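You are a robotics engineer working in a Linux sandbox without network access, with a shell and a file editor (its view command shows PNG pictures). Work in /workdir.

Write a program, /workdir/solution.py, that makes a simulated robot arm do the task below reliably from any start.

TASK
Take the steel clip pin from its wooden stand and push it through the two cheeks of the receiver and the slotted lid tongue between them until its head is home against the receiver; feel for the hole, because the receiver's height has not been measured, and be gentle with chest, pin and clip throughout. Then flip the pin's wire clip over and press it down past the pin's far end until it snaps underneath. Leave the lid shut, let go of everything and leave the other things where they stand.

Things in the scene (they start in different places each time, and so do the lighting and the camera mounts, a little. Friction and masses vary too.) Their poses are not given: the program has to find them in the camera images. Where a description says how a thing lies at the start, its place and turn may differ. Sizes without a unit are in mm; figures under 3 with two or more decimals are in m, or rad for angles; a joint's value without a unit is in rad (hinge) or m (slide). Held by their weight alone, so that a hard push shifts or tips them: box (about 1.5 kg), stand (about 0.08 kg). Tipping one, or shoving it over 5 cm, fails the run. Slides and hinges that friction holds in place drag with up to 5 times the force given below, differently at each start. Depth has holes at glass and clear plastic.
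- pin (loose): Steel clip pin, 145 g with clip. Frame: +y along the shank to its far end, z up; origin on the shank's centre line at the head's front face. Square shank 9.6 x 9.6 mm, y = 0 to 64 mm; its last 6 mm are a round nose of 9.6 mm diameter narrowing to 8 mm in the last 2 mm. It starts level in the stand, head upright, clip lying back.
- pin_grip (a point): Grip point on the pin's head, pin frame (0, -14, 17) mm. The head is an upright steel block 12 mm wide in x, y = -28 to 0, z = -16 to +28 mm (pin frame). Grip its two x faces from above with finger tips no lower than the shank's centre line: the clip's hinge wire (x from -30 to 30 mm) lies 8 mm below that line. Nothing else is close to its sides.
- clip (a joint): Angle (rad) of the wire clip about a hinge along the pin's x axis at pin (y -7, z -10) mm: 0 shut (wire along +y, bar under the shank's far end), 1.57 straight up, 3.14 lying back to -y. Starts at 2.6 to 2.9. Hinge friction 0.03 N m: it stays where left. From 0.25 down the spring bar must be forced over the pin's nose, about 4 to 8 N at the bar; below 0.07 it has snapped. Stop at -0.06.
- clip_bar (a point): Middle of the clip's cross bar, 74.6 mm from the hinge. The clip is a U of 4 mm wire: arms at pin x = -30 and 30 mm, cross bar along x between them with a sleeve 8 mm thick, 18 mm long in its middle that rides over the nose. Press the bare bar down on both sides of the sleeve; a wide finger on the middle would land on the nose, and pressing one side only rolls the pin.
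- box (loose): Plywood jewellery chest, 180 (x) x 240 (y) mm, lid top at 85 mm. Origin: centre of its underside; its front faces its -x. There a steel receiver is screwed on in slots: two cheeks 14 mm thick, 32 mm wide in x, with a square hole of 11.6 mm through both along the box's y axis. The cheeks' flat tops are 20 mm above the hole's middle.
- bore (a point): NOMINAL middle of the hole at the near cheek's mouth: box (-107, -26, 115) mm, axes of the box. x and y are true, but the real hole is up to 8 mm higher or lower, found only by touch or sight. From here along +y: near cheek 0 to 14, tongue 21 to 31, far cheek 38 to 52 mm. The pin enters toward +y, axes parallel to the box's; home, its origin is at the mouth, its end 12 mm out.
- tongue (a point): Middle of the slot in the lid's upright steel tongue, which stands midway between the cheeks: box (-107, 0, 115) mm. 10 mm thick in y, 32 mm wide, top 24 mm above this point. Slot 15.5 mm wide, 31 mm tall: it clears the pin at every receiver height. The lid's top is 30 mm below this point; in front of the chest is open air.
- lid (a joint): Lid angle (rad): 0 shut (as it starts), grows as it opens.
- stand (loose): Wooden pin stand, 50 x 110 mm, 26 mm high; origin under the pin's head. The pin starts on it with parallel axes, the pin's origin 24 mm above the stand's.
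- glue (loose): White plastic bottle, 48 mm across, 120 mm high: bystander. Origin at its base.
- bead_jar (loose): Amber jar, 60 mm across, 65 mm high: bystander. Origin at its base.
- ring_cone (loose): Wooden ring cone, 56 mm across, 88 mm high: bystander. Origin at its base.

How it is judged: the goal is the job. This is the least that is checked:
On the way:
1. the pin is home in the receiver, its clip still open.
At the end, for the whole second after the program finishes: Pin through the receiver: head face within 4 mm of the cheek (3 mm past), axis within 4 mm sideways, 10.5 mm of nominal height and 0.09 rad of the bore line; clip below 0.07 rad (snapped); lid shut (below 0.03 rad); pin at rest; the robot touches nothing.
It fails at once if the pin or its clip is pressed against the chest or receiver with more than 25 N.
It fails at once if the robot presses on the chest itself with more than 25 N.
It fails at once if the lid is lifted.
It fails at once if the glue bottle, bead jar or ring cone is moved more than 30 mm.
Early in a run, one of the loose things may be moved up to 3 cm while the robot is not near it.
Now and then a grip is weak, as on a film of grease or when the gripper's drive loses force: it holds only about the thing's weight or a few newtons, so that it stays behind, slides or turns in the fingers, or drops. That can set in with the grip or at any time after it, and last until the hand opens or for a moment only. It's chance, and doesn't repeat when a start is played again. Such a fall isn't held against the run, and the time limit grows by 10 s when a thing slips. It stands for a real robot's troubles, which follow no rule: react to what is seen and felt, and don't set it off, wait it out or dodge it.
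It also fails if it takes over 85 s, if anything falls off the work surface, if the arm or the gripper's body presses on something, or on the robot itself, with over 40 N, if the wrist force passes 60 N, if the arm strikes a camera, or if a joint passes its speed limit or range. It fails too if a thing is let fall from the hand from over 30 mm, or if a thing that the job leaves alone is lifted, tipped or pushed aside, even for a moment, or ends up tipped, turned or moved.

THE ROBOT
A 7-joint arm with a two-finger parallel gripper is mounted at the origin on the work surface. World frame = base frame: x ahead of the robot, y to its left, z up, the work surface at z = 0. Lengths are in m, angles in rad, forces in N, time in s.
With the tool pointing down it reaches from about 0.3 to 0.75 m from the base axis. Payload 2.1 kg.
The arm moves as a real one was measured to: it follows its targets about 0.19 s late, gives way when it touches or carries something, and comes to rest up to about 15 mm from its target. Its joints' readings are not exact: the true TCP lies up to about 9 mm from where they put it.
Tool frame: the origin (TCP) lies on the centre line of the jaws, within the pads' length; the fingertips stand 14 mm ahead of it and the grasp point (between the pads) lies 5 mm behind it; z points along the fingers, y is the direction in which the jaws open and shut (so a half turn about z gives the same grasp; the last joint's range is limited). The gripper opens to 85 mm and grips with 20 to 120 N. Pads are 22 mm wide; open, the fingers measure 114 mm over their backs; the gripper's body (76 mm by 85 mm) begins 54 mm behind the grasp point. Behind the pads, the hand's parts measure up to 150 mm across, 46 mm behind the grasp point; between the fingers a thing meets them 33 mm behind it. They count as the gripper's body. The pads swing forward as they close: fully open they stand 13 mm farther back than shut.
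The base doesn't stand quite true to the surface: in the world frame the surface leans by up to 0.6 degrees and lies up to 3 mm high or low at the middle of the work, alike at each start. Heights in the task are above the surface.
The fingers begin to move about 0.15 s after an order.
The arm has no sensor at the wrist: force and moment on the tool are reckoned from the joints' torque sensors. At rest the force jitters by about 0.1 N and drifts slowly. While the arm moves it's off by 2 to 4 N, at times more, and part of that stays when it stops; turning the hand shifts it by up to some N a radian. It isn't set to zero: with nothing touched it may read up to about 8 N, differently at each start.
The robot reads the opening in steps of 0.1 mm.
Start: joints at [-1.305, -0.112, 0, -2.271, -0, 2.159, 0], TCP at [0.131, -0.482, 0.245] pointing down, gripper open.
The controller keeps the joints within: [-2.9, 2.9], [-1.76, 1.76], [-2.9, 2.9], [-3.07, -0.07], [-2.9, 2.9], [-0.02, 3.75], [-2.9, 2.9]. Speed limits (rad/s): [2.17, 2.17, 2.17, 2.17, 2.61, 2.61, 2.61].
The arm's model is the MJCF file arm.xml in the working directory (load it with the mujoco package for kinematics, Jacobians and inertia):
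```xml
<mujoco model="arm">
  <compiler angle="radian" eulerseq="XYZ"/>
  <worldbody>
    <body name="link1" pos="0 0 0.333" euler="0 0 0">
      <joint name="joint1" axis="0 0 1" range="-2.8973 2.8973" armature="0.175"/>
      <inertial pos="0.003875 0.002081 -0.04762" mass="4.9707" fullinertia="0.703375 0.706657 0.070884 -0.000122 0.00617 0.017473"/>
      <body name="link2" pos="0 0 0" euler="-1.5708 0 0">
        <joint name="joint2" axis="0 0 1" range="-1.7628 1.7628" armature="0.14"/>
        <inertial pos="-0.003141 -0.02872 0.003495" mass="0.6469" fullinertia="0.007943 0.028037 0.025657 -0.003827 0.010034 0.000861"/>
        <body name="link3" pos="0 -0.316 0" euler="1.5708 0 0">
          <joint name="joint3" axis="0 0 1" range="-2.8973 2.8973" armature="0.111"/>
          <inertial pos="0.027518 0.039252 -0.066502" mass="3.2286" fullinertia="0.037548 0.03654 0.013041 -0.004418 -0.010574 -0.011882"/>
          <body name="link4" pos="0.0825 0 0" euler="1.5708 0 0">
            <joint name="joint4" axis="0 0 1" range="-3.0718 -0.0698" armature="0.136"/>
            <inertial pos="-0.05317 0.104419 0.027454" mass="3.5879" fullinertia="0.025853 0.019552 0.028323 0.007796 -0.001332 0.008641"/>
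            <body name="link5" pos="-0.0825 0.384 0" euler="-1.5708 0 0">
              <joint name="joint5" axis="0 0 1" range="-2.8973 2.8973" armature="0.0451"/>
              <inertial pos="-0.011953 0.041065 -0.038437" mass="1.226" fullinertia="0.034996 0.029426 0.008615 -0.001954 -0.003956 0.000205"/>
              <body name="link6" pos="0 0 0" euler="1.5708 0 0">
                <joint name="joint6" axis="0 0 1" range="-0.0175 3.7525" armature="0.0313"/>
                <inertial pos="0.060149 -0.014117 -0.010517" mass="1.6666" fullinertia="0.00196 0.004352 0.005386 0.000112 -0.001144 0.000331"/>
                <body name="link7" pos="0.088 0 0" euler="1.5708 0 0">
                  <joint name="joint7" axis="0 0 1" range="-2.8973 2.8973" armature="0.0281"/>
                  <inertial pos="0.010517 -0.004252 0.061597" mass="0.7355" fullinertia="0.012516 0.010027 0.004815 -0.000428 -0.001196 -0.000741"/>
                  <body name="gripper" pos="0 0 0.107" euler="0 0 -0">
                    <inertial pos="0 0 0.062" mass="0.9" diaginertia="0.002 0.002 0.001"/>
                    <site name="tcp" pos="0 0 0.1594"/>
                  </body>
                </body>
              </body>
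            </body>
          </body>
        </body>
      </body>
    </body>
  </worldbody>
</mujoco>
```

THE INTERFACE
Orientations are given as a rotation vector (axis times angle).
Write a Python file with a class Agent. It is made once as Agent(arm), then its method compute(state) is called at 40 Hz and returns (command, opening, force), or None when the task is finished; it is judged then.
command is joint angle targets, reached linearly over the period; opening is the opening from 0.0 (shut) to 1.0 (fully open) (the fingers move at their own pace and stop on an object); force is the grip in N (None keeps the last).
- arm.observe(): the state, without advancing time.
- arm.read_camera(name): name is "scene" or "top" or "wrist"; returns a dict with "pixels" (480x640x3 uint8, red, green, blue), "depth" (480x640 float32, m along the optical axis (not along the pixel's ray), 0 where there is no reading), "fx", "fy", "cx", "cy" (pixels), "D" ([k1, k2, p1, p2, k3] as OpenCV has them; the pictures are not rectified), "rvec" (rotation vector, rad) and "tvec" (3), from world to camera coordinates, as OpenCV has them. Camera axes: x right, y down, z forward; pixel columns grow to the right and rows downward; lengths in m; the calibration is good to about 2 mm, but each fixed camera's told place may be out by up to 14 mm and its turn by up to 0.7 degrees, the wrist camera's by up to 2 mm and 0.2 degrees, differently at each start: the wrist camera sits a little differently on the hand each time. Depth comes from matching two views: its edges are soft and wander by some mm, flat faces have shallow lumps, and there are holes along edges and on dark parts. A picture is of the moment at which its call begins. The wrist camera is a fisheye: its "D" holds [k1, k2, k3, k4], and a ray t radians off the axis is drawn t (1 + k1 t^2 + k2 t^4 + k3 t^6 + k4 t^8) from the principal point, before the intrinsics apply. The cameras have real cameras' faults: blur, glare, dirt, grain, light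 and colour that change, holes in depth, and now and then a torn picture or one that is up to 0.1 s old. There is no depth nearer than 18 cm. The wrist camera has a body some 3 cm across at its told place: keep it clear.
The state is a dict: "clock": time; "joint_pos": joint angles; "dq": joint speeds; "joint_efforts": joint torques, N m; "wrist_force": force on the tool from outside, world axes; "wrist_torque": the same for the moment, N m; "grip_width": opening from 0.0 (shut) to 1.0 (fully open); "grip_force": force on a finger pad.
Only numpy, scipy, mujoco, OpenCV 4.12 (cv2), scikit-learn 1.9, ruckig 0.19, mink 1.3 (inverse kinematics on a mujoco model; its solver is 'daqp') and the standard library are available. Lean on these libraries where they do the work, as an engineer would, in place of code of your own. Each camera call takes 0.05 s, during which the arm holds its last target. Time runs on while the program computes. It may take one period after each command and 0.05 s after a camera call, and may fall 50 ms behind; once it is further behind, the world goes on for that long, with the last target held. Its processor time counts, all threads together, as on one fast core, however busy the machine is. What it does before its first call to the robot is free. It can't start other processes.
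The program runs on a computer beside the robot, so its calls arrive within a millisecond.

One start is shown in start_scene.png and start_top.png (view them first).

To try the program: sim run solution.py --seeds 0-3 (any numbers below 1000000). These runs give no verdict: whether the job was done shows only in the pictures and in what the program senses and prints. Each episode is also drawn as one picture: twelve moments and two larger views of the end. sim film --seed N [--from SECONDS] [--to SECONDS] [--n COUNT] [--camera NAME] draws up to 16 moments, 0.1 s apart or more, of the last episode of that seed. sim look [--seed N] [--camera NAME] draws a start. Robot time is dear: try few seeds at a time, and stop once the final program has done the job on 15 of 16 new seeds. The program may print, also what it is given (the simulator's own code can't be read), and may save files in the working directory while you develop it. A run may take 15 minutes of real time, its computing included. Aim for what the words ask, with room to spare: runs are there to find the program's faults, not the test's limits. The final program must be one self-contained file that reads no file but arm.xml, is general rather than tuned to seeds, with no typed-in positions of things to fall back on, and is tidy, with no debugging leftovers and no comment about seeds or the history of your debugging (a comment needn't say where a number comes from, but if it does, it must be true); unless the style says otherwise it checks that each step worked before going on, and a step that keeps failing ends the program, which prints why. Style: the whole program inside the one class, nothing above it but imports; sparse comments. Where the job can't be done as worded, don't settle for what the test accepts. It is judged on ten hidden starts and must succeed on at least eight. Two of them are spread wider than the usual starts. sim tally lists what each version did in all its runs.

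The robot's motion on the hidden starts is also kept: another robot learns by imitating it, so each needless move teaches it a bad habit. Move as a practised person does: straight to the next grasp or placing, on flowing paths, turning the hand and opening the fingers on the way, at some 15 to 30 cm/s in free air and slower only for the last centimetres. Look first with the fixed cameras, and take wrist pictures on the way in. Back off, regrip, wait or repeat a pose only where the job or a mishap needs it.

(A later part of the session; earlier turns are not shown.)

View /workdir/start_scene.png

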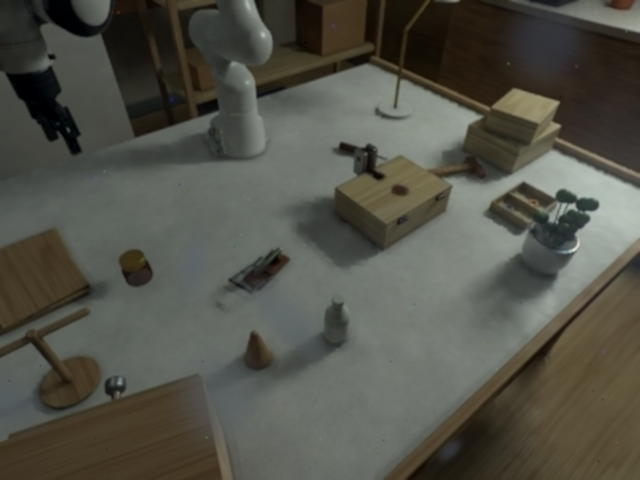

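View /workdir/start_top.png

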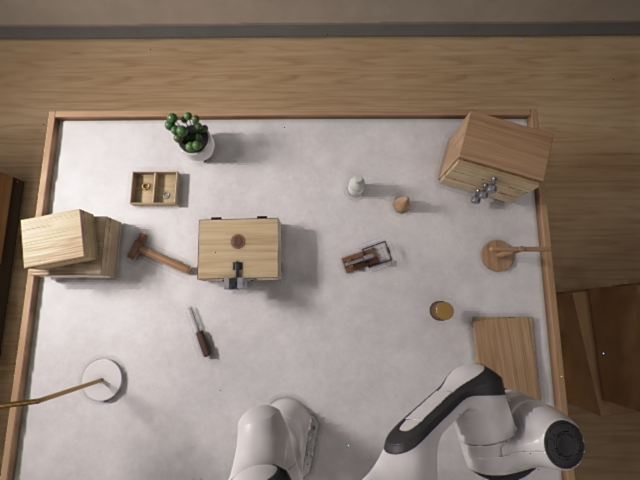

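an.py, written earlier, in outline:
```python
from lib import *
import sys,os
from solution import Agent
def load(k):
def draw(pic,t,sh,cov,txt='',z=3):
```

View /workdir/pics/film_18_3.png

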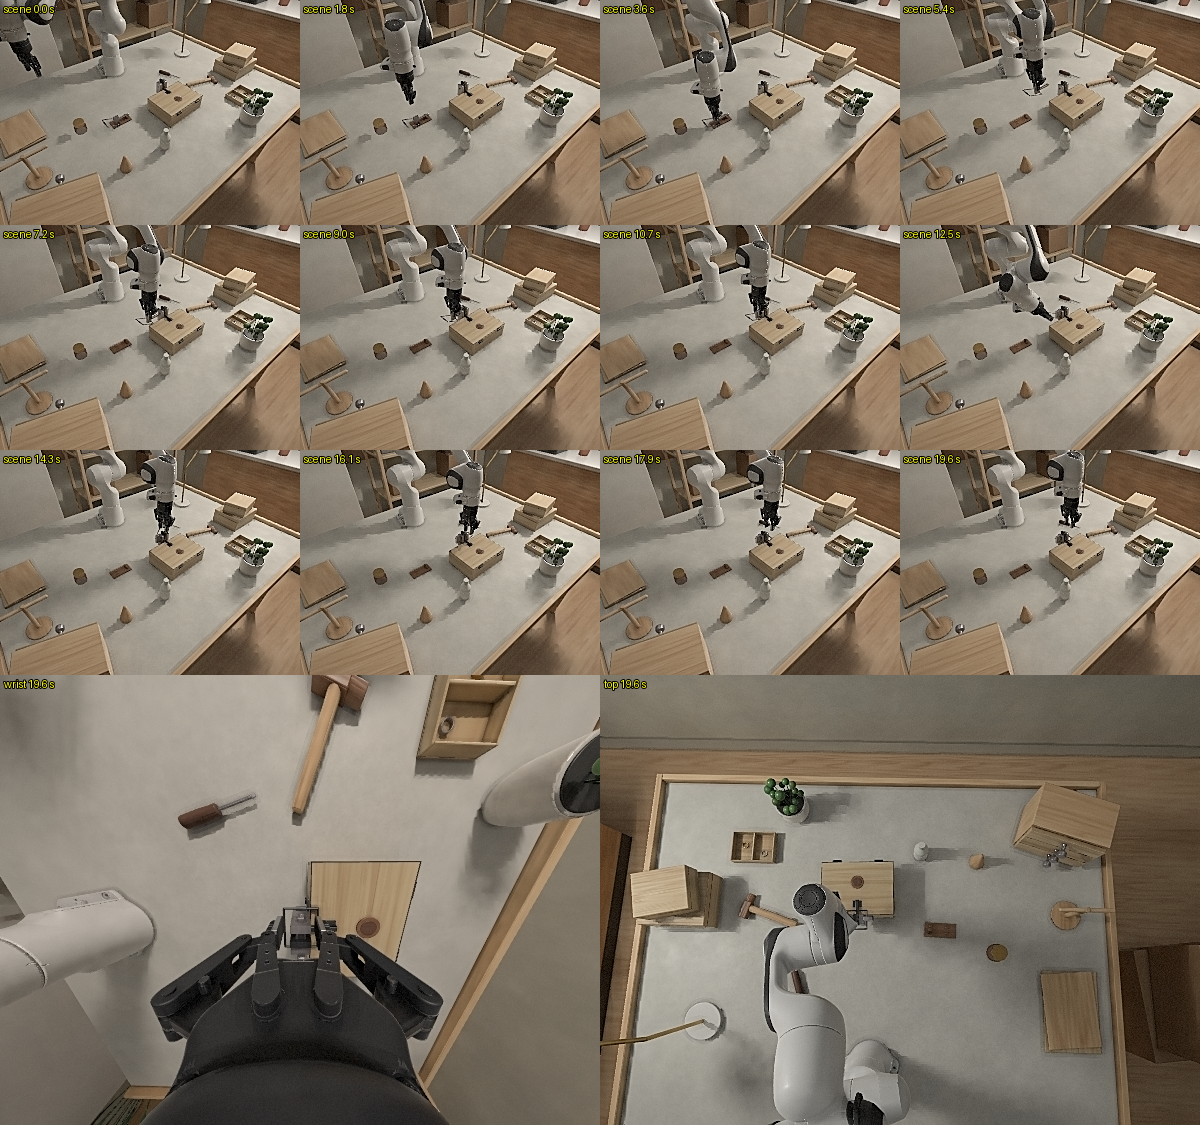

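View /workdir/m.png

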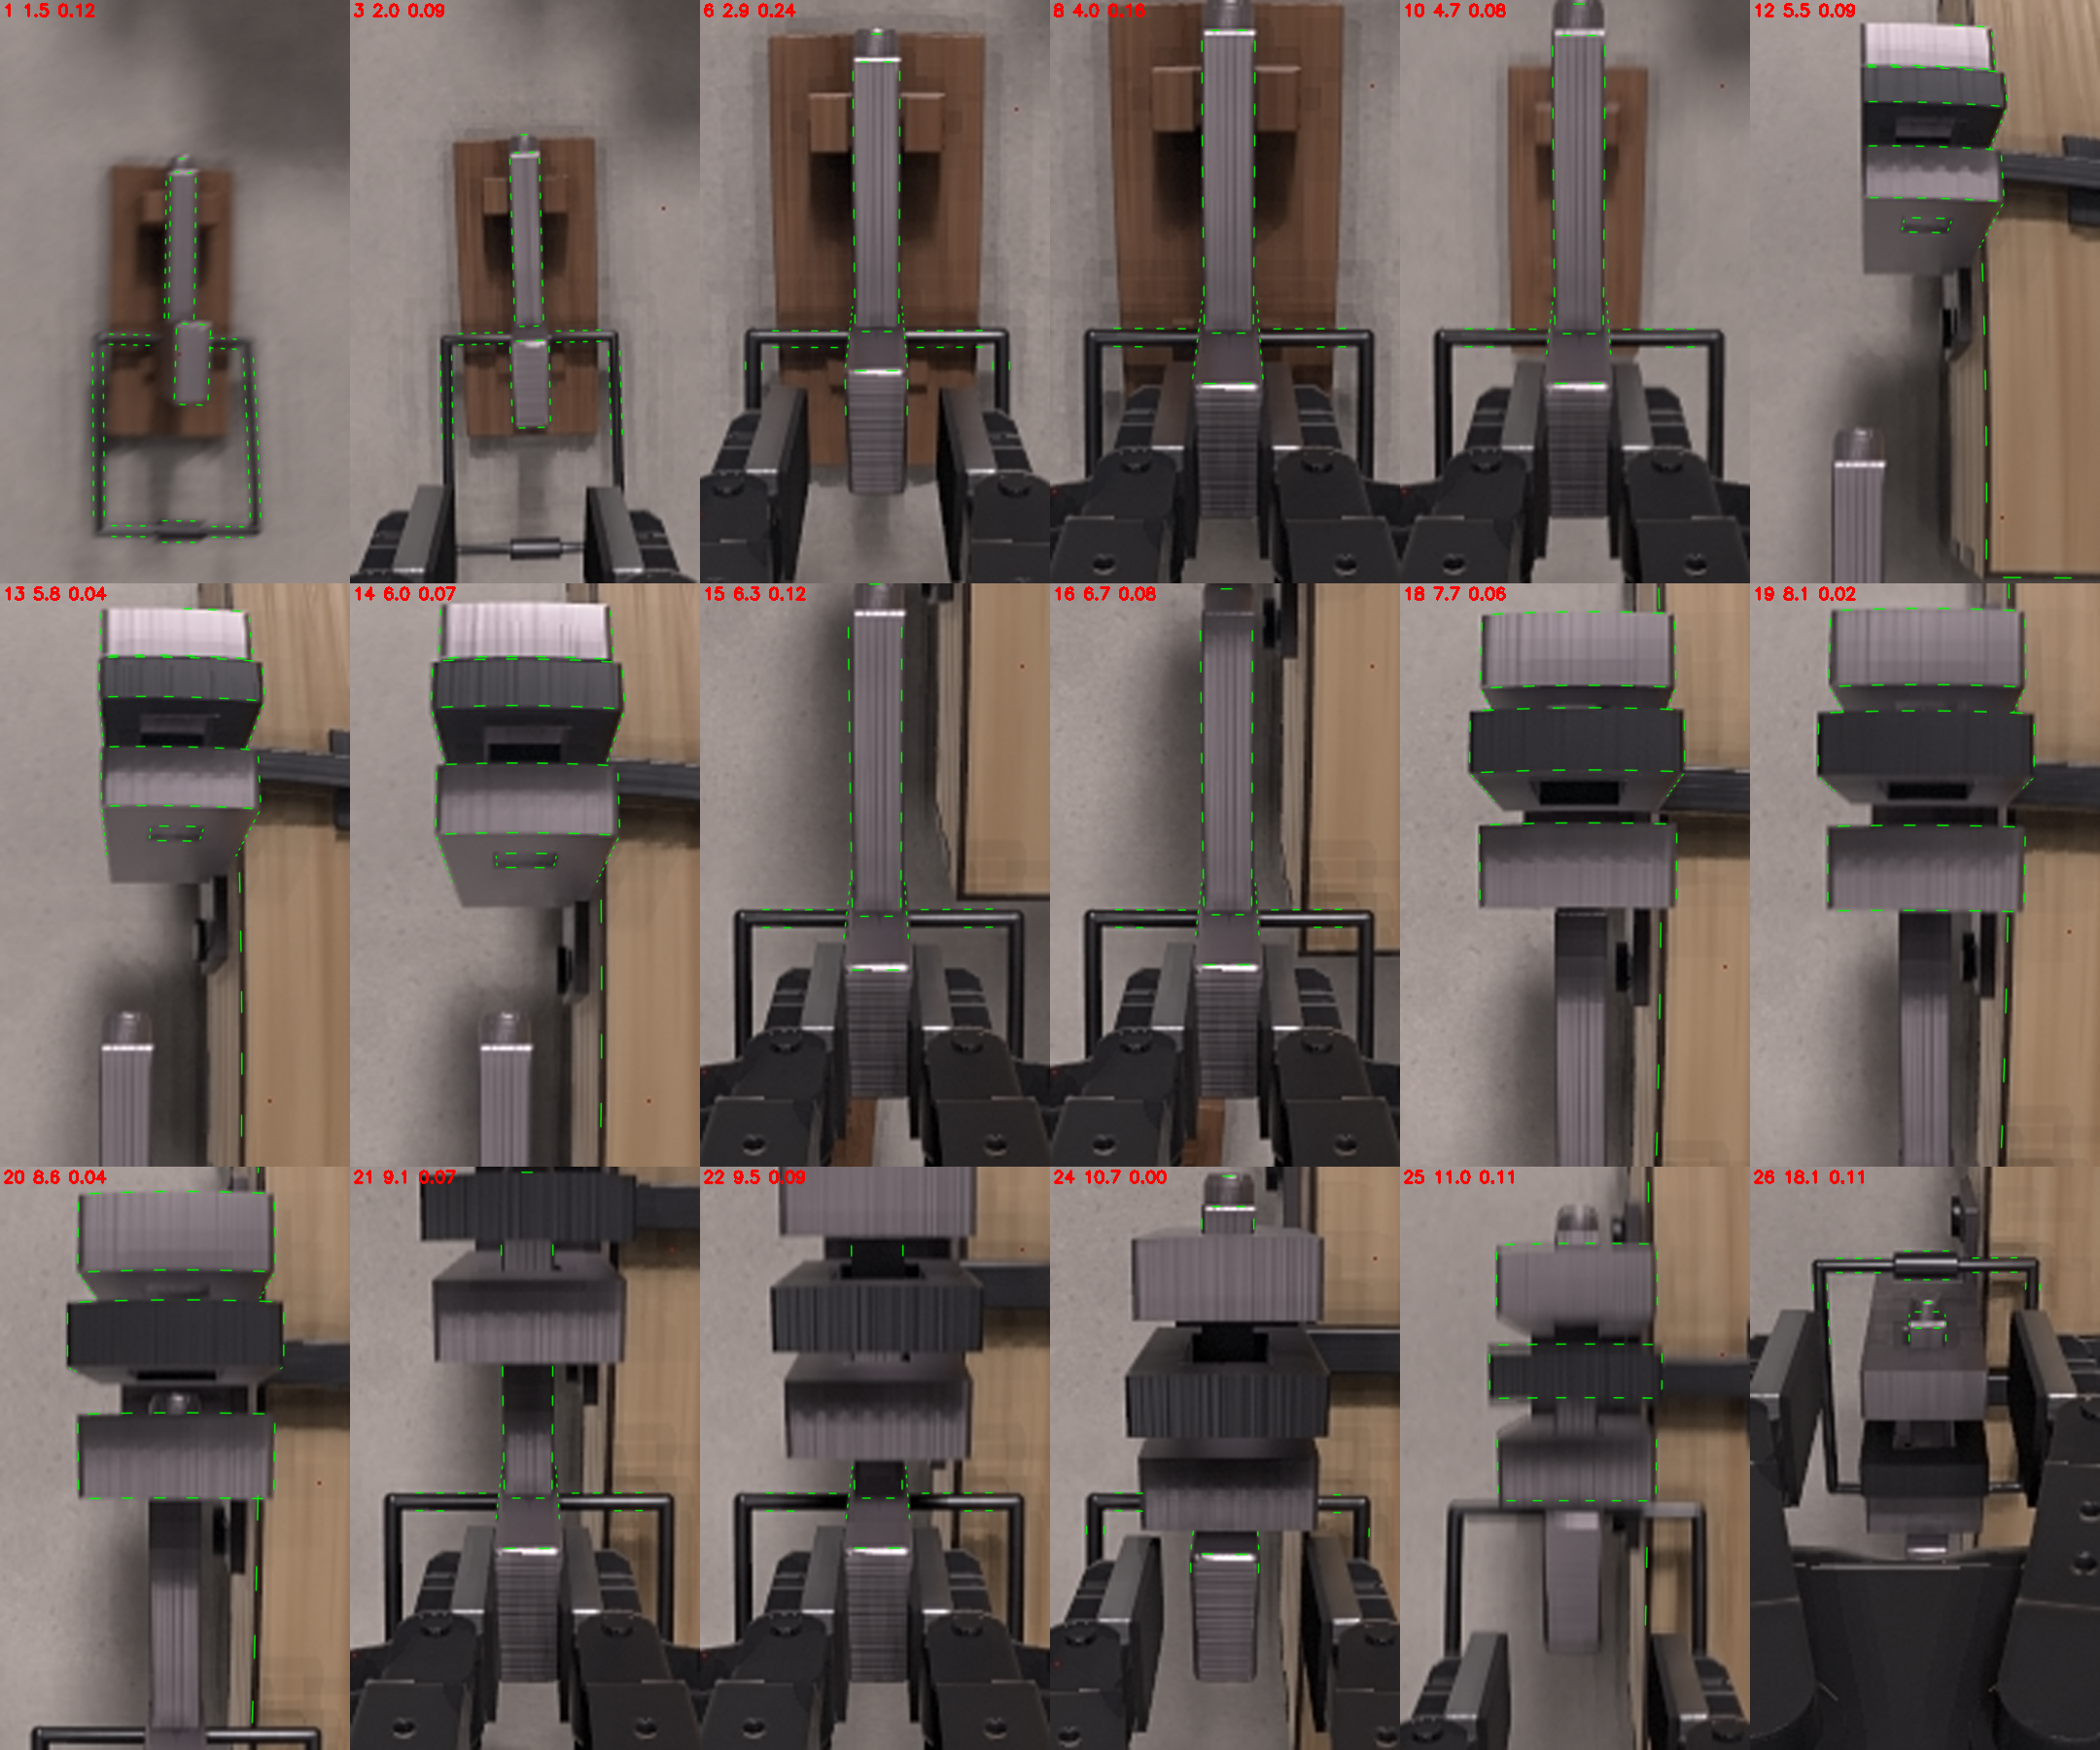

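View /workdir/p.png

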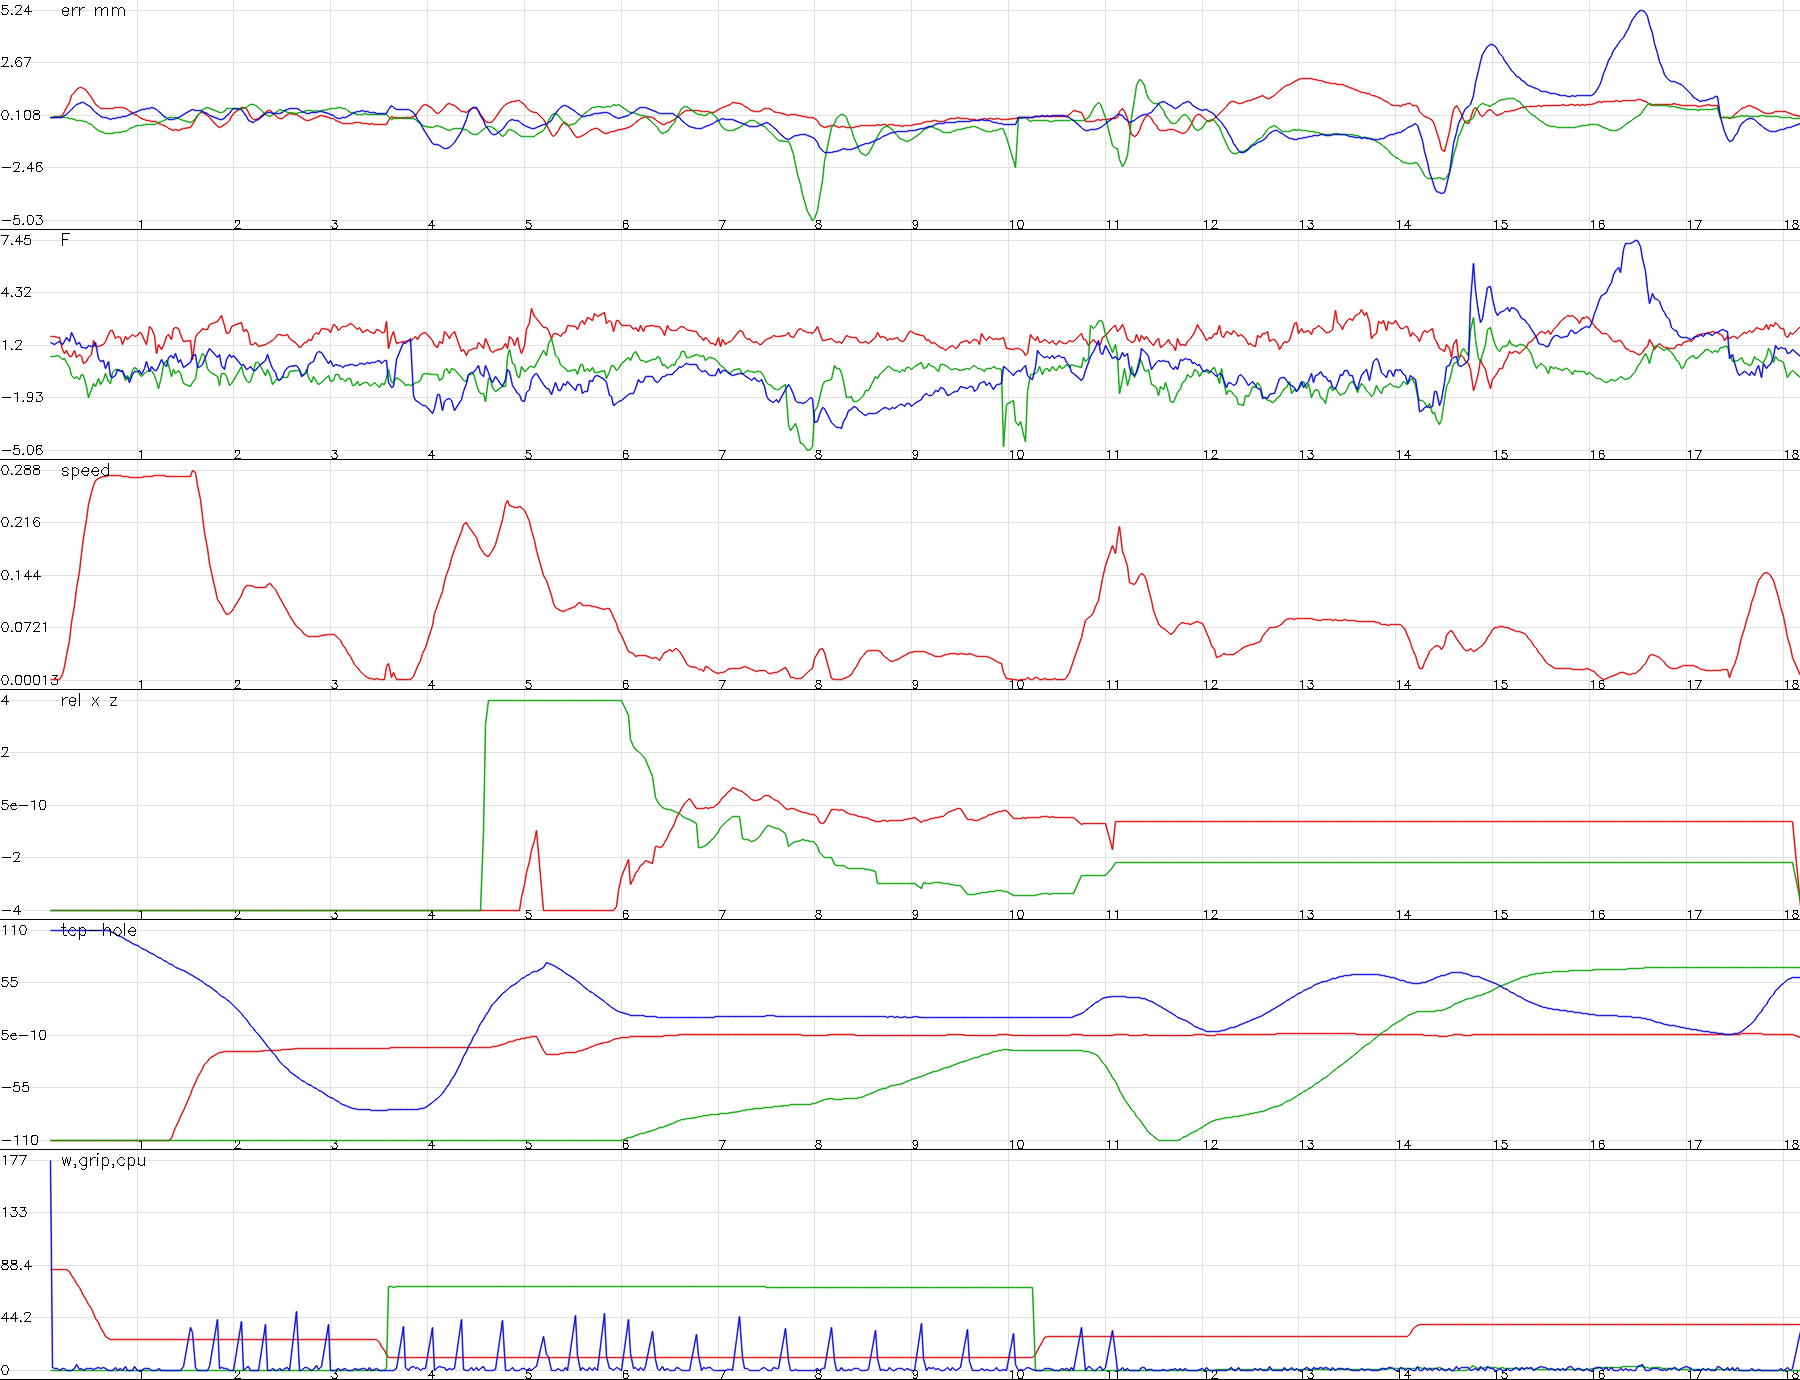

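```bash
cd /workdir; sim film --seed 3 --from 11.4 --to 17.4 --n 16 --camera wrist; python - <<'E'
from an import *
log,pics,ev=load('last')
ims=[]
for n in (3,6,10,24):
    name,pic,st=pics[n];pic=a.prepare(name,pic,st);im=cv2.resize(pic['pixels'][200:400,230:410,::-1],None,fx=3,fy=3,interpolation=cv2.INTER_CUBIC);im=(255*(im/255)**.6).astype('u1')
    p,R,bl=a.covers(pic)[0]
    for b,col in zip(bl[:3]+bl[-1:],((0,255,0),(0,0,255),(255,0,0),(0,255,255))):
        for e0,e1 in a.block_edges(b[0],b[1],(pic['eye']-p)@R):
            uv=a.project(pic,np.linspace(e0,e1,8)@R.T+p);cv2.polylines(im,[((uv-[230,200]+.5)*3).astype('i4')],False,col,1)
    ims.append(im)
sheet(ims,'m.png',4)
E
```

View /workdir/m.png

```text
picture: /workdir/pics/part_0_3.png
```

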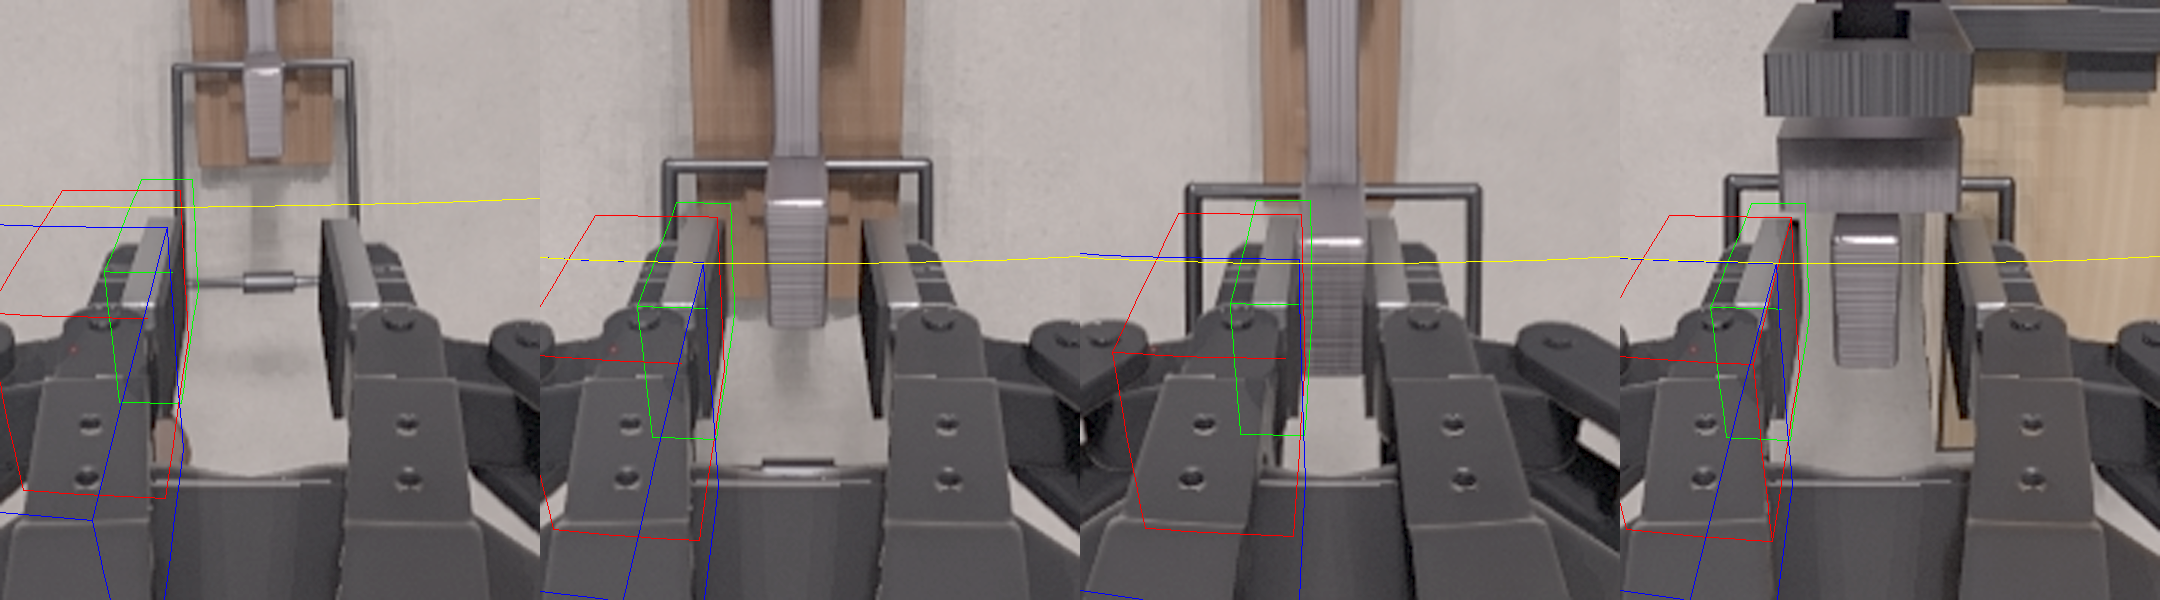

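```bash
cd /workdir; python - <<'E'
from an import *
log,pics,ev=load('last')
for n,(name,pic,st) in enumerate(pics[1:],1):
    pic=a.prepare(name,pic,st);p,R=pic['hand'];print(n,(pic['eye']-p)@R*1e3,pic['twist'][:3]@R*1e3)
E
```

View /workdir/pics/part_0_3.png

```text
1 [ -70.6   -1.5 -129.2] [-158.6 -222.6   52.8]
2 [ -70.6   -1.6 -129.2] [-96.4 -69.2  77.1]
3 [ -67.8   -2.1 -136.2] [-26.1  -3.3 100.8]
4 [ -70.6   -1.5 -129.2] [  3.1 -11.8 125. ]
5 [ -70.6   -1.6 -129.2] [-3.  -6.  82.4]
6 [ -70.6   -1.6 -129.2] [-0.7  1.  61.2]
7 [ -70.6   -1.5 -129.2] [-0.3  0.4 -0.1]
8 [ -70.6   -1.5 -129.2] [  1.5   2.4 -52.3]
9 [ -70.6   -1.5 -129.2] [   3.7    5.2 -188.9]
10 [ -70.6   -1.6 -129.2] [-155.4  -20.3 -116.7]
11 [ -70.6   -1.5 -129.2] [-164.   -12.6  -12.2]
12 [ -70.6   -1.5 -129.2] [-60.5 -13.3  75.5]
13 [ -66.5    1.  -135.1] [-51.4 -32.8  77.4]
14 [ -67.2    0.1 -132.7] [-37.2 -17.3  33.2]
15 [ -70.6   -1.5 -129.2] [-31.7  -1.8   5.6]
16 [ -70.6   -1.5 -129.2] [-16.7  -0.9  -2.4]
17 [ -70.6   -1.5 -129.2] [-16.7  -1.4  -1.7]
18 [ -70.6   -1.5 -129.2] [-13.5   1.2   2.4]
19 [ -70.6   -1.5 -129.2] [-23.6  -3.7  -1.5]
20 [ -70.6   -1.5 -129.2] [-41.4   0.1  -0.5]
21 [ -70.6   -1.5 -129.2] [-39.6  -1.6  -1.1]
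22 [ -70.6   -1.6 -129.2] [-36.3   1.7   0.6]
23 [ -70.6   -1.5 -129.2] [-0.7  1.2  0.5]
24 [ -70.6   -1.6 -129.2] [  6.8  -0.9 -36.3]
25 [ -70.6   -1.6 -129.2] [168.5   3.4 -33.7]
26 [ -70.6   -1.5 -129.2] [  0.4   2.7 -19.3]
```

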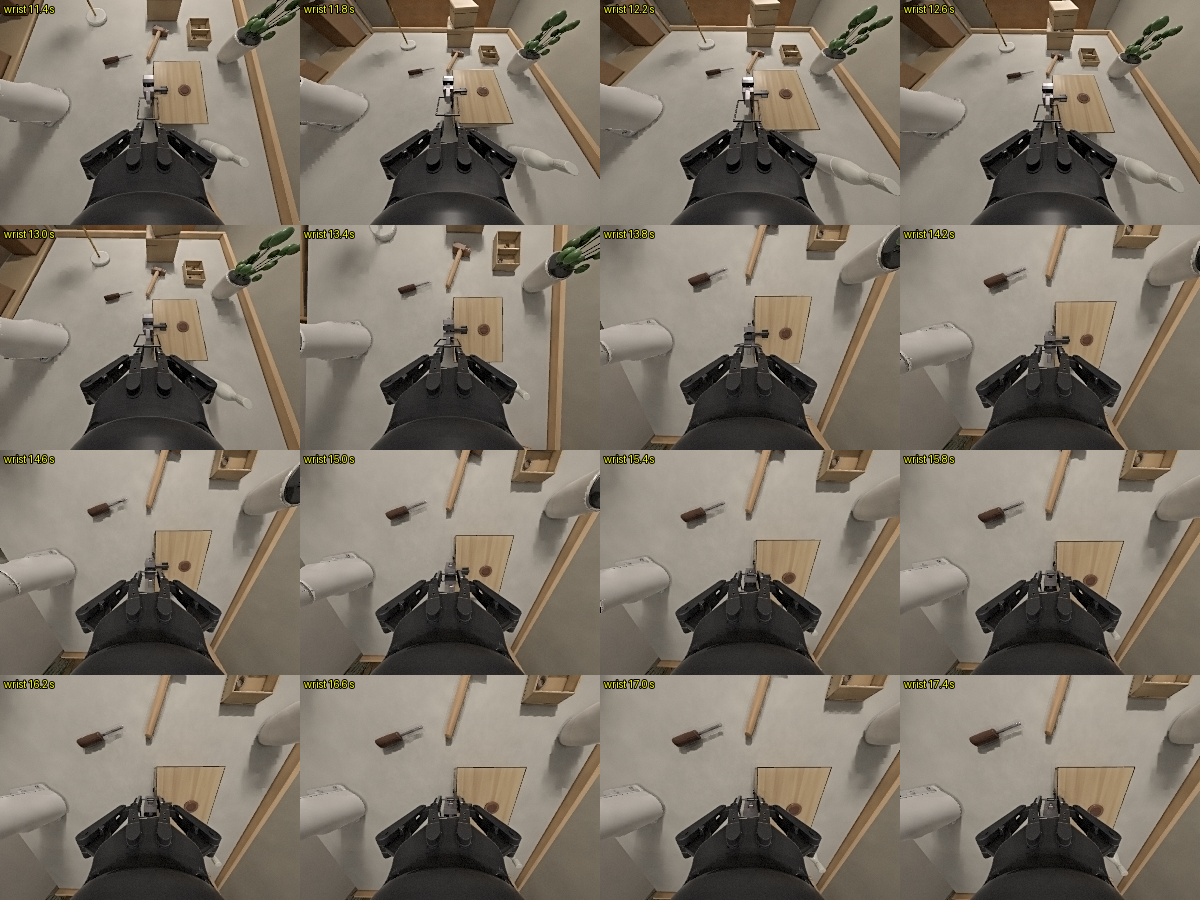

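```bash
cd /workdir; cat > drop.py <<'E'
import mujoco,numpy as np
from scipy.spatial.transform import Rotation as Rot
x='''<mujoco><compiler angle="radian"/><option timestep=".001" cone="elliptic"/><default><geom solref=".005 1" friction="%f"/></default><worldbody><geom type="plane" size="1 1 1"/><body><freejoint/>
<geom type="box" pos="0 -.014 .006" size=".006 .014 .022" mass=".085"/><geom type="box" pos="0 .032 0" size=".0048 .032 .0048" mass=".04"/>
<body pos="0 -.007 -.01"><joint axis="1 0 0" frictionloss=".06" armature="1e-5" solimpfriction=".99 .999 .001"/><geom type="capsule" fromto="-.03 0 0 .03 0 0" size=".002" mass=".005"/><geom type="capsule" fromto="-.03 .0746 0 .03 .0746 0" size=".002" mass=".005"/><geom type="capsule" fromto="-.03 0 0 -.03 .0746 0" size=".002" mass=".005"/><geom type="capsule" fromto=".03 0 0 .03 .0746 0" size=".002" mass=".005"/></body></body></worldbody></mujoco>'''
r=np.random.default_rng(0);out=[]
for i in range(200):
    m=mujoco.MjModel.from_xml_string(x%r.uniform(.3,.9));d=mujoco.MjData(m)
    d.qpos[2]=r.uniform(.07,.16);d.qpos[3:7]=Rot.from_rotvec([-r.uniform(0,.7),r.normal()*.03,0]).as_quat(scalar_first=True);d.qpos[7]=r.uniform(2.6,2.9);d.qvel[:2]=r.uniform([-.1,0],[.1,.22]);d.qvel[3:6]=[-r.uniform(0,3),r.normal()*.3,r.normal()*.3]
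    for k in range(1500): mujoco.mj_step(m,d)
    R=d.xmat[1].reshape(3,3);out.append((round(np.arcsin(R[2,1]),1),round(abs(np.arctan2(R[2,0],R[2,2])),1),round(d.qpos[2],3),round(d.qpos[7]*2)/2))
from collections import Counter
for k,v in Counter(out).most_common(14):print([float(a) for a in k],v)
E
python drop.py
```

```text
[-0.0, 0.0, 0.016, 3.0] 106
[-0.0, 0.0, 0.016, 2.5] 89
[0.9, 0.0, 0.032, 2.5] 2
[0.8, 0.0, 0.031, 2.5] 1
[0.8, 0.0, 0.032, 2.5] 1
[0.5, 0.0, 0.027, 2.5] 1
```

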